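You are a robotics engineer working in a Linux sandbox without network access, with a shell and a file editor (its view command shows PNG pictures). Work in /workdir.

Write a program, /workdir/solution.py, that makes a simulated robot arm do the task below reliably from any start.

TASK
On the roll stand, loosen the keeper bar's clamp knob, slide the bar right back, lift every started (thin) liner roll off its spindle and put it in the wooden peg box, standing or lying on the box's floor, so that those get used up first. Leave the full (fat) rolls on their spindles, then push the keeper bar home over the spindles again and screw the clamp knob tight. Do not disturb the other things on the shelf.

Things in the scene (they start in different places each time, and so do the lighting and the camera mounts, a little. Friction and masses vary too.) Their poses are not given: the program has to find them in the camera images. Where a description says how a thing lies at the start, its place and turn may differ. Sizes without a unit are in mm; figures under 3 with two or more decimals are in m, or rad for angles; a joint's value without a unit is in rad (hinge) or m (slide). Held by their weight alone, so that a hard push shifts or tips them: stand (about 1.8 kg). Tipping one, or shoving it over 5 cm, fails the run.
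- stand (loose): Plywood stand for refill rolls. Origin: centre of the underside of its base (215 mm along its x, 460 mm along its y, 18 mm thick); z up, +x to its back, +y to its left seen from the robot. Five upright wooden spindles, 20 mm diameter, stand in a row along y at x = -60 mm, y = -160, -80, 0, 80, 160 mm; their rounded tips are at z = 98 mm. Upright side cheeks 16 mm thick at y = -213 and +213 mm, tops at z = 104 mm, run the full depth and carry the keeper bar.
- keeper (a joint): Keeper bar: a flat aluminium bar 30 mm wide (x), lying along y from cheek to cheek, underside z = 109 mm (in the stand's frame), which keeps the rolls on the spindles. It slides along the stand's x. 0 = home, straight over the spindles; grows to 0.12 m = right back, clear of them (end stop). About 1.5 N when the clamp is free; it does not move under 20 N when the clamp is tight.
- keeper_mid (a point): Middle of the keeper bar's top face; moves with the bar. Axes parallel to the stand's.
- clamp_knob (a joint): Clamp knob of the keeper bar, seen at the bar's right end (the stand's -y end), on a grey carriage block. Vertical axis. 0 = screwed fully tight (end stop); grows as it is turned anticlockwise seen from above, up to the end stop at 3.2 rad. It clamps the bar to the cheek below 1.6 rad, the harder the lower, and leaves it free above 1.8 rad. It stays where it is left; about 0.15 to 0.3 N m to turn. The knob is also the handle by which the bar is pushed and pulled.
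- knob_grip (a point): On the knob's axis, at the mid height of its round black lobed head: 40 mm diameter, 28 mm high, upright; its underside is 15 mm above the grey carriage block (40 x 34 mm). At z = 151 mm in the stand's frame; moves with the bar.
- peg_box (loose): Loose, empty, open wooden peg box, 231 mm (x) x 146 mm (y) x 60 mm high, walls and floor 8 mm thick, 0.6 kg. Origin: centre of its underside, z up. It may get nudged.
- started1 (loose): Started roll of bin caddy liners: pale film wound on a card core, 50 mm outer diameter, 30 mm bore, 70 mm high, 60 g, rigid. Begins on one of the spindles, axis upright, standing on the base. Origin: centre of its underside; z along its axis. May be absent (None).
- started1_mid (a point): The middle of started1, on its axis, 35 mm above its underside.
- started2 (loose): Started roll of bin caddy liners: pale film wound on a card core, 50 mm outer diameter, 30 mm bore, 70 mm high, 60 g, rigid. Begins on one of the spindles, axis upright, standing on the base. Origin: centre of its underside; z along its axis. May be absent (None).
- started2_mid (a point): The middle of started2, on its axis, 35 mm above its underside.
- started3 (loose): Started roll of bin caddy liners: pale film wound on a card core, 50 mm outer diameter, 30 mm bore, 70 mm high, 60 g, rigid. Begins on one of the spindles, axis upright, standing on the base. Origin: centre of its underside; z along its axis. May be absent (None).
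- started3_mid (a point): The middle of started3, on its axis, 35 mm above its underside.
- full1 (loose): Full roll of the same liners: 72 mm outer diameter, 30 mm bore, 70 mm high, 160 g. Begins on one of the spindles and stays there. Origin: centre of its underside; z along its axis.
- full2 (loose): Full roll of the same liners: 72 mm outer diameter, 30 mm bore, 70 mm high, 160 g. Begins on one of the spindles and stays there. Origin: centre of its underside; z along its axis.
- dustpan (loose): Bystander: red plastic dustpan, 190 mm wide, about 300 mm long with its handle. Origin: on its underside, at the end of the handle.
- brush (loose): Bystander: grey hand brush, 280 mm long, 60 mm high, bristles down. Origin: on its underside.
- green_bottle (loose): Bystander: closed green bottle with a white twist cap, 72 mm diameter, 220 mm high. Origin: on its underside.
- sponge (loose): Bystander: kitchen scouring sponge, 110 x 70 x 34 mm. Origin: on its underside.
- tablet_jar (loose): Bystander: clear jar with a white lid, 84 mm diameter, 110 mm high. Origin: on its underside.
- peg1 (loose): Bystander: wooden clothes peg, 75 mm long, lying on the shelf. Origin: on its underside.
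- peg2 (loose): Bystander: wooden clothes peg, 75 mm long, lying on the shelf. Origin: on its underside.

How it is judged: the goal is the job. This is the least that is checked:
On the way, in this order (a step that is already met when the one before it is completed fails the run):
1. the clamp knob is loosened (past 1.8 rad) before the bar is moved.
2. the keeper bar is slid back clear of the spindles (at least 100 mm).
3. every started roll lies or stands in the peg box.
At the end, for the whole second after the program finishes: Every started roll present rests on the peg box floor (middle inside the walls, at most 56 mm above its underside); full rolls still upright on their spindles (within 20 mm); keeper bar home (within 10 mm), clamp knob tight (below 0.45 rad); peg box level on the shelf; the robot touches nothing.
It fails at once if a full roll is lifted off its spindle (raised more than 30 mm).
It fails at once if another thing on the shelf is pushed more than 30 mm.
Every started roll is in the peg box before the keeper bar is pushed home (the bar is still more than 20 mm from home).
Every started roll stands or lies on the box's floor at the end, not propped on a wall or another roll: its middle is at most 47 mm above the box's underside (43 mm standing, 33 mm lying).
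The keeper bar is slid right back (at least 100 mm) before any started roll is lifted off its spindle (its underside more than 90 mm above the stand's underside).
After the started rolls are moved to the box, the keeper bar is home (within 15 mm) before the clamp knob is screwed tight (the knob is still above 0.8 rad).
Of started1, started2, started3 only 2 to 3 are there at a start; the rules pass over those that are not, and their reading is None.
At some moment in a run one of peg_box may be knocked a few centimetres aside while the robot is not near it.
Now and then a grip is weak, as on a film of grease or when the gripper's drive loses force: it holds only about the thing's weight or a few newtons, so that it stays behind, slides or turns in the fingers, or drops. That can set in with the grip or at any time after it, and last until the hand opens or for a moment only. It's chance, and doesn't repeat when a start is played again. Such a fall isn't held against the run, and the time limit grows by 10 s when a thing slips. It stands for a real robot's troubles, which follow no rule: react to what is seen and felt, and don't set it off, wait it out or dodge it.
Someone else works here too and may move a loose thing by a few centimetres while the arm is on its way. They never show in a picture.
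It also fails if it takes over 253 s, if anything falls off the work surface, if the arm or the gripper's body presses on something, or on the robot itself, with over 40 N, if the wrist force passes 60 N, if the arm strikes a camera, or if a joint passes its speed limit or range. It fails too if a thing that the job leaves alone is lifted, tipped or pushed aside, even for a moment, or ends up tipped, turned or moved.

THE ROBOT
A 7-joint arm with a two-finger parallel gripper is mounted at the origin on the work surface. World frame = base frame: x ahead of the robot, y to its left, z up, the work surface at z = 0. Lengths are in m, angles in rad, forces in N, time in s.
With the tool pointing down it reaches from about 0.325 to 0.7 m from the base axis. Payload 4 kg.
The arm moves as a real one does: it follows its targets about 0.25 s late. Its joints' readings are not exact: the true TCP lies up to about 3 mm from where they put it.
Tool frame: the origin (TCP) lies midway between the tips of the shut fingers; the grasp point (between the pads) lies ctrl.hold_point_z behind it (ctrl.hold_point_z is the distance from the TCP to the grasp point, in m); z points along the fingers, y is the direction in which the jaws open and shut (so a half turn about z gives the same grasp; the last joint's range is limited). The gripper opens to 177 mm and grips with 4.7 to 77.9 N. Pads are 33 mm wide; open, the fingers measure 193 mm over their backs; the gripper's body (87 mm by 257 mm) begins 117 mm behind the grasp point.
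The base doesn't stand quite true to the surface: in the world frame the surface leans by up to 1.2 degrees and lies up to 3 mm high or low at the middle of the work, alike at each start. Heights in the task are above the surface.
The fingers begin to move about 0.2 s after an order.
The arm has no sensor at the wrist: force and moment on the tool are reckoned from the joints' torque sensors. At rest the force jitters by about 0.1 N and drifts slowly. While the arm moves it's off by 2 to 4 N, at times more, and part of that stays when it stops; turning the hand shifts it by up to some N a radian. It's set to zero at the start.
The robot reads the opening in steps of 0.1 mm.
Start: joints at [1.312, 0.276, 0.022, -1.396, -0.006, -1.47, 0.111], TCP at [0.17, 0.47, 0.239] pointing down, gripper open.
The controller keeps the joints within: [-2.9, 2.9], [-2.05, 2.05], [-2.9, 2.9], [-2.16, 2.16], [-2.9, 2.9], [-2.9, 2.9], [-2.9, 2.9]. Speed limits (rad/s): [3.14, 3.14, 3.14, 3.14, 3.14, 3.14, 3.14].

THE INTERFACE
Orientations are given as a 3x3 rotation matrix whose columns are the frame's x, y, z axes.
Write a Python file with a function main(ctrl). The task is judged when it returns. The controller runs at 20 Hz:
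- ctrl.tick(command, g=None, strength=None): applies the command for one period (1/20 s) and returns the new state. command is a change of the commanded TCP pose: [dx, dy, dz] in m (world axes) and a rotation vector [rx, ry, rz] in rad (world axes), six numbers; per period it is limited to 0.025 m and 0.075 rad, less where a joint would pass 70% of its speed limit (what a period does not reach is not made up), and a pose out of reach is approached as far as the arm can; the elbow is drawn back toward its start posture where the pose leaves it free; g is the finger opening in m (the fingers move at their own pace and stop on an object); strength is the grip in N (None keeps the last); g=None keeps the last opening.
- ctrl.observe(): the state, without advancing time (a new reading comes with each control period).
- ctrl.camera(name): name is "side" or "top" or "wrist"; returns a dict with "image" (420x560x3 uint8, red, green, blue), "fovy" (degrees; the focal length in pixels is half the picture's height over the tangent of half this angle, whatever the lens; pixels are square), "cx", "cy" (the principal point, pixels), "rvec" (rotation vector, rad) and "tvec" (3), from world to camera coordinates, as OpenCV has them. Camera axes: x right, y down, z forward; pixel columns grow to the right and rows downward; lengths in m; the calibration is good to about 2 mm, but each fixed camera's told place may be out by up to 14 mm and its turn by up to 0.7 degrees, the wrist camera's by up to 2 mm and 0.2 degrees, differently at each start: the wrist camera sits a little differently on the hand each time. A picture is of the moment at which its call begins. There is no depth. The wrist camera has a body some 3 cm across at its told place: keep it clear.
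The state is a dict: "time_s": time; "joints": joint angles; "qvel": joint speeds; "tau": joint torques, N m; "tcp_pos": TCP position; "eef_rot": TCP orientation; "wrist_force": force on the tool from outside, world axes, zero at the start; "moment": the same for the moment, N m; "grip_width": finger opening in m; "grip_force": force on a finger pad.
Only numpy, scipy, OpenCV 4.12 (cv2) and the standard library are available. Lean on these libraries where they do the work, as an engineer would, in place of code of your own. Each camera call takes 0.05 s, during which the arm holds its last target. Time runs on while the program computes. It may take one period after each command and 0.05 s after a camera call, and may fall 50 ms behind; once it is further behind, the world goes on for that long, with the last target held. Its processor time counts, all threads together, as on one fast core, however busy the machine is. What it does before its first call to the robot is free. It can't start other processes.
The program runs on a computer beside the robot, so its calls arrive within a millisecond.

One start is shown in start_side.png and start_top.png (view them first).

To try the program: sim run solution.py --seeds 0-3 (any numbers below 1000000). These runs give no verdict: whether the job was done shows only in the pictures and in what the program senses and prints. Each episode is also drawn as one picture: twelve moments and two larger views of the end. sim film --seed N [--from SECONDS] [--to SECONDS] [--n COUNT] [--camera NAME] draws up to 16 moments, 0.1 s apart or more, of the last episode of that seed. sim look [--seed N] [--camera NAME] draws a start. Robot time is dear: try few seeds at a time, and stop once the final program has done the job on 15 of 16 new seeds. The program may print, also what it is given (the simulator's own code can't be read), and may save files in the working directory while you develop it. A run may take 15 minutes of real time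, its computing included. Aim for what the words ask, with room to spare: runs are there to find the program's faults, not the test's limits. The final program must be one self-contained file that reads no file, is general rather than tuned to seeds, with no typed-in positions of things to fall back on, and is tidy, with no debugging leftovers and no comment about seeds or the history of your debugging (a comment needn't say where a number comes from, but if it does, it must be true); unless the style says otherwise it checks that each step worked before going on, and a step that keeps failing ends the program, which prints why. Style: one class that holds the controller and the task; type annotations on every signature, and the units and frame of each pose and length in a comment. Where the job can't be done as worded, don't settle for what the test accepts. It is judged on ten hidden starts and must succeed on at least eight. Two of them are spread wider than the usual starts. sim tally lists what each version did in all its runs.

View /workdir/start_side.png

View /workdir/start_top.png

```bash
cd /workdir; ls -la; sim --help; sim run --help; sim look --help; sim film --help; nproc; python3 -V; python3 -c "import matplotlib, PIL"
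```

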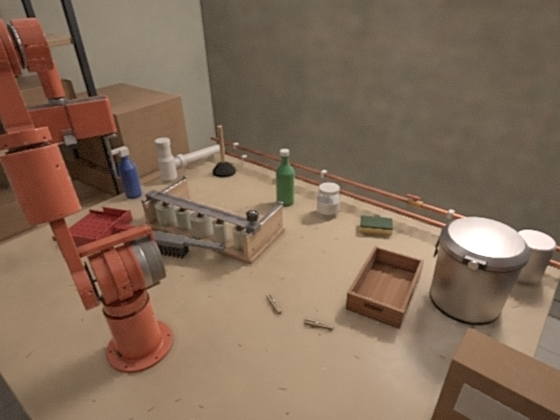

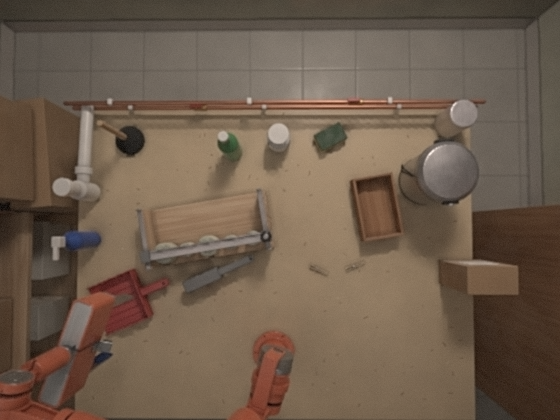

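```text
total 620
drwxr-xr-x  3 agent agent   4096 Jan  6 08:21 .
drwxr-xr-x 23 root  root    4096 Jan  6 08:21 ..
drwxr-xr-x  2 agent agent   4096 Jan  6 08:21 pics
-rw-r--r--  1 agent agent 317072 Jan  1  1970 start_side.png
-rw-r--r--  1 agent agent 299946 Jan  1  1970 start_top.png
usage: sim [-h] {run,look,film,tally} ...

positional arguments:
  {run,look,film,tally}

options:
  -h, --help            show this help message and exit
usage: sim run [-h] [--seeds SEEDS] [--film] program

positional arguments:
  program

options:
  -h, --help     show this help message and exit
  --seeds SEEDS
  --film
usage: sim look [-h] [--seed SEED] [--camera CAMERA]

options:
  -h, --help       show this help message and exit
  --seed SEED
  --camera CAMERA
usage: sim film [-h] [--seed SEED] [--from START] [--to STOP] [--n N]
                [--camera CAMERA]

options:
  -h, --help       show this help message and exit
  --seed SEED
  --from START
  --to STOP
  --n N
  --camera CAMERA
4
Python 3.13.15
Traceback (most recent call last):
  File "<string>", line 1, in <module>
    import matplotlib, PIL
ModuleNotFoundError: No module named 'matplotlib'
```

```bash
cd /workdir; for s in 0 1 2 3 4 5 6 7; do sim look --seed $s --camera top; done; sim look --seed 0 --camera wrist; ls pics; sim tally
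```

```text
picture: /workdir/pics/look_1.png
picture: /workdir/pics/look_2.png
picture: /workdir/pics/look_3.png
picture: /workdir/pics/look_4.png
picture: /workdir/pics/look_5.png
picture: /workdir/pics/look_6.png
picture: /workdir/pics/look_7.png
picture: /workdir/pics/look_8.png
picture: /workdir/pics/look_9.png
look_1.png
look_2.png
look_3.png
look_4.png
look_5.png
look_6.png
look_7.png
look_8.png
look_9.png
no runs yet
```

```bash
cd /workdir; python3 -c "
import cv2,numpy as np
im=[cv2.imread(f'pics/look_{i}.png') for i in range(1,10)]
print([i.shape for i in im])
cv2.imwrite('m.png',np.vstack([np.hstack(im[i:i+3]) for i in (0,3,6)]))"
```

View /workdir/m.png

```text
[(420, 560, 3), (420, 560, 3), (420, 560, 3), (420, 560, 3), (420, 560, 3), (420, 560, 3), (420, 560, 3), (420, 560, 3), (420, 560, 3)]
```

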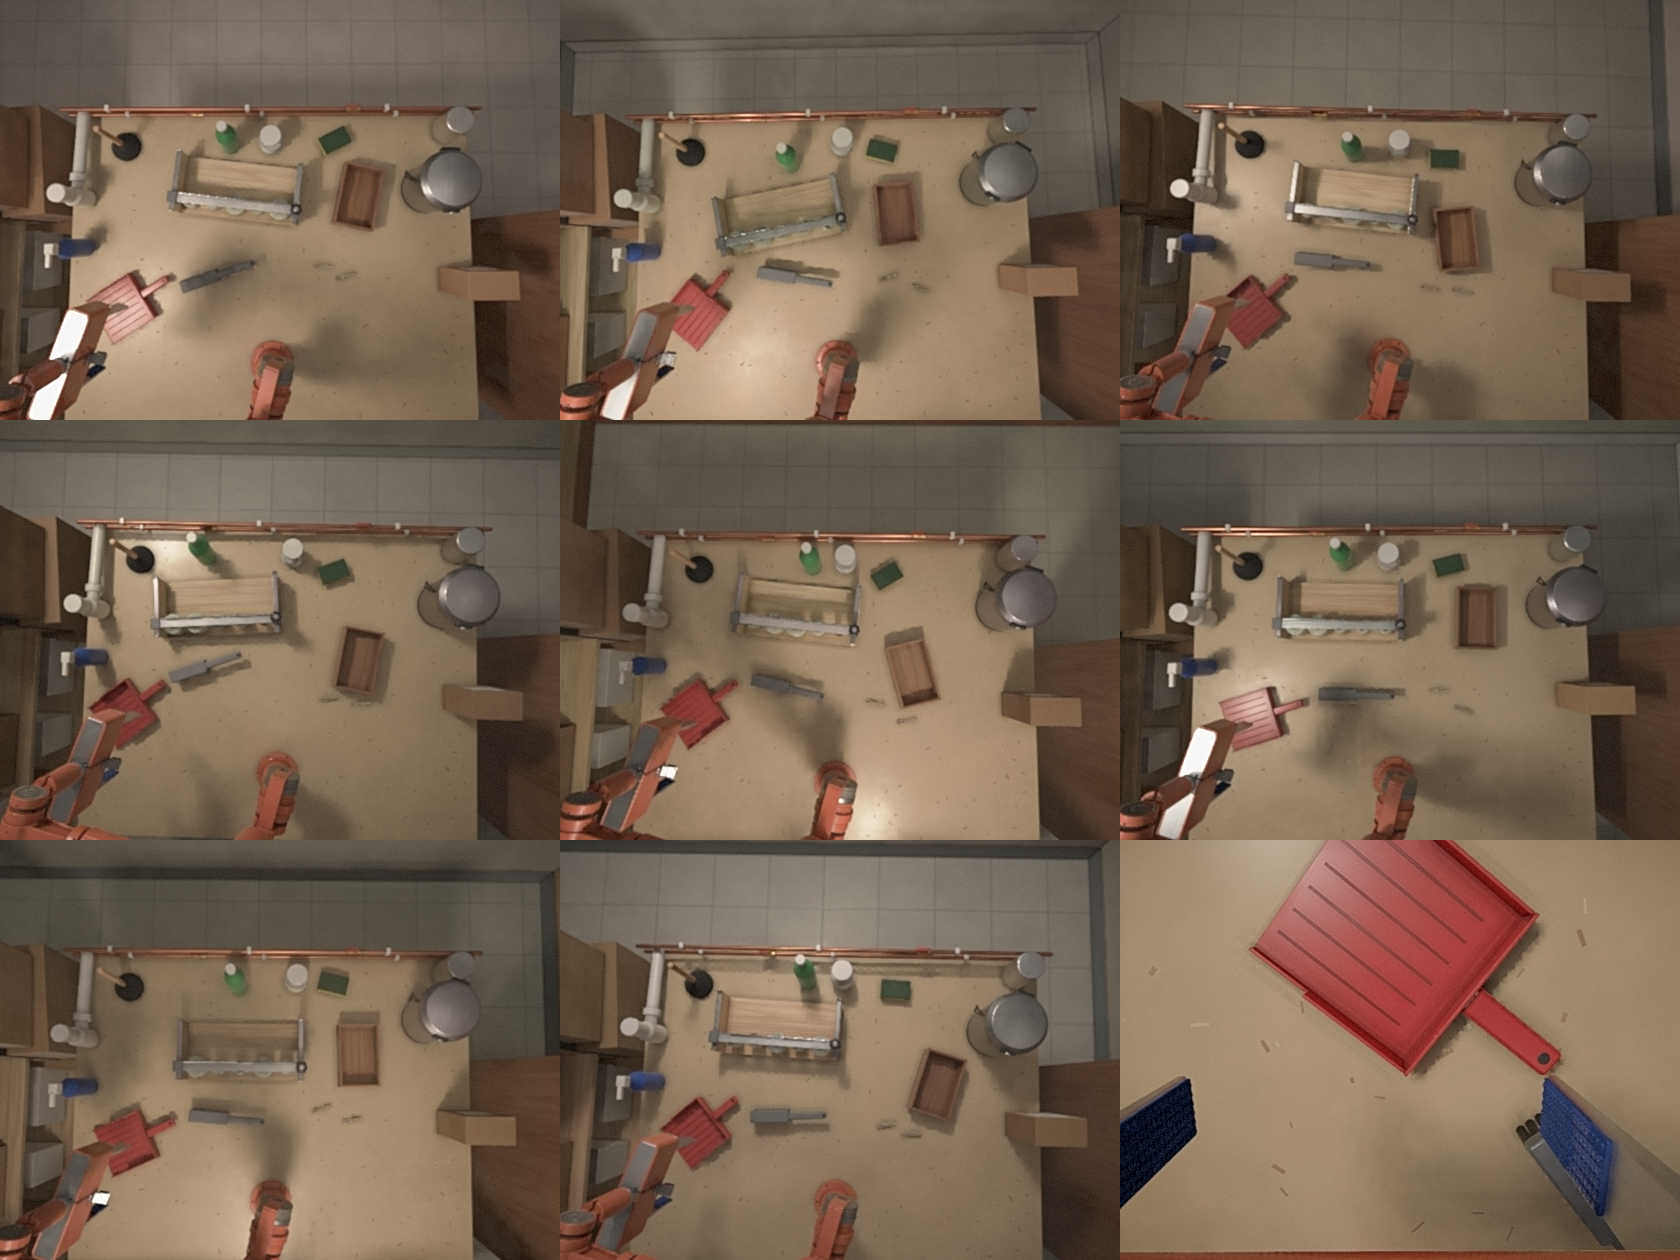

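```bash
cd /workdir; mkdir -p d; cat > p0.py <<'E'
import numpy as np, cv2, pickle
def main(ctrl):
    np.set_printoptions(precision=4,suppress=True)
    s=ctrl.observe(); print(s); print(ctrl.hold_point_z, [a for a in dir(ctrl) if a[0]!='_'])
    for n in ('side','top','wrist'):
        c=ctrl.camera(n); R=cv2.Rodrigues(np.array(c['rvec'],float))[0]; p=-R.T@np.array(c['tvec'])
        print(n,{k:v for k,v in c.items() if k!='image'},p,'\n',R.T)
    Rt=np.array(s['eef_rot']); print('cam in tool',Rt.T@(p-s['tcp_pos']),'\n',Rt.T@R.T)
E
sim run p0.py --seeds 0
```

```text
seed 0: ran (1.45 s)
  peaks (forces smoothed over 0.04 s; joint_speed as a share of its limit): {'wrist_N': 0.01, 'joint_speed': 0.0}
  printed:
    {'time_s': 0.0, 'joints': array([ 1.3137,  0.2757,  0.0261, -1.4001, -0.0061, -1.4714,  0.1116]), 'qvel': array([-0.0026, -0.0015, -0.0023, -0.    ,  0.0007,  0.0044,  0.0003]), 'tau': array([  0.081 , -28.2248,  -0.8729,  11.7489,  -1.591 ,   0.1099,
             0.0249]), 'tcp_pos': array([0.1676, 0.4689, 0.2369]), 'eef_rot': array([[ 0.3363,  0.9418, -0.0023],
           [ 0.9417, -0.3363, -0.0052],
           [-0.0056, -0.0004, -1.    ]]), 'wrist_force': array([0., 0., 0.]), 'moment': array([-0.0022, -0.0014, -0.0032]), 'grip_force': 0.0, 'grip_width': 0.177444}
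    0.0115 ['IKError', 'camera', 'hold_point_z', 'observe', 'tick']
    side {'fovy': 58.052665959235746, 'cx': 279.19921841479663, 'cy': 219.59434649146164, 'rvec': array([ 1.964 , -0.9107,  0.525 ]), 'tvec': array([-0.3641,  0.2852,  0.9115])} [-0.2543 -0.6769  0.7224] 
     [[ 0.6413 -0.3939  0.6584]
     [-0.7672 -0.3414  0.543 ]
     [ 0.0109 -0.8534 -0.5211]]
    top {'fovy': 64.65196867408604, 'cx': 280.77362230022374, 'cy': 216.20242144548956, 'rvec': array([ 2.1815, -2.209 ,  0.0876]), 'tvec': array([-0.0264,  0.5405,  1.2203])} [ 0.4596 -0.0146  1.2532] 
     [[-0.013  -0.9978  0.065 ]
     [-0.9998  0.0121 -0.015 ]
     [ 0.0142 -0.0652 -0.9978]]
    wrist {'fovy': 49.10864559615631, 'cx': 282.9682608778725, 'cy': 210.65867790576138, 'rvec': array([-2.849 ,  0.4926,  0.0641]), 'tvec': array([-0.0194,  0.4506,  0.5927])} [0.2151 0.5441 0.4607] 
     [[ 0.9419 -0.3249 -0.0851]
     [-0.3359 -0.9119 -0.2359]
     [-0.0009  0.2508 -0.968 ]]
    cam in tool [ 0.0856  0.0194 -0.2243] 
     [[ 0.0004 -0.9694 -0.2453]
     [ 1.      0.0006 -0.0004]
     [ 0.0005 -0.2453  0.9694]]
1 run
```

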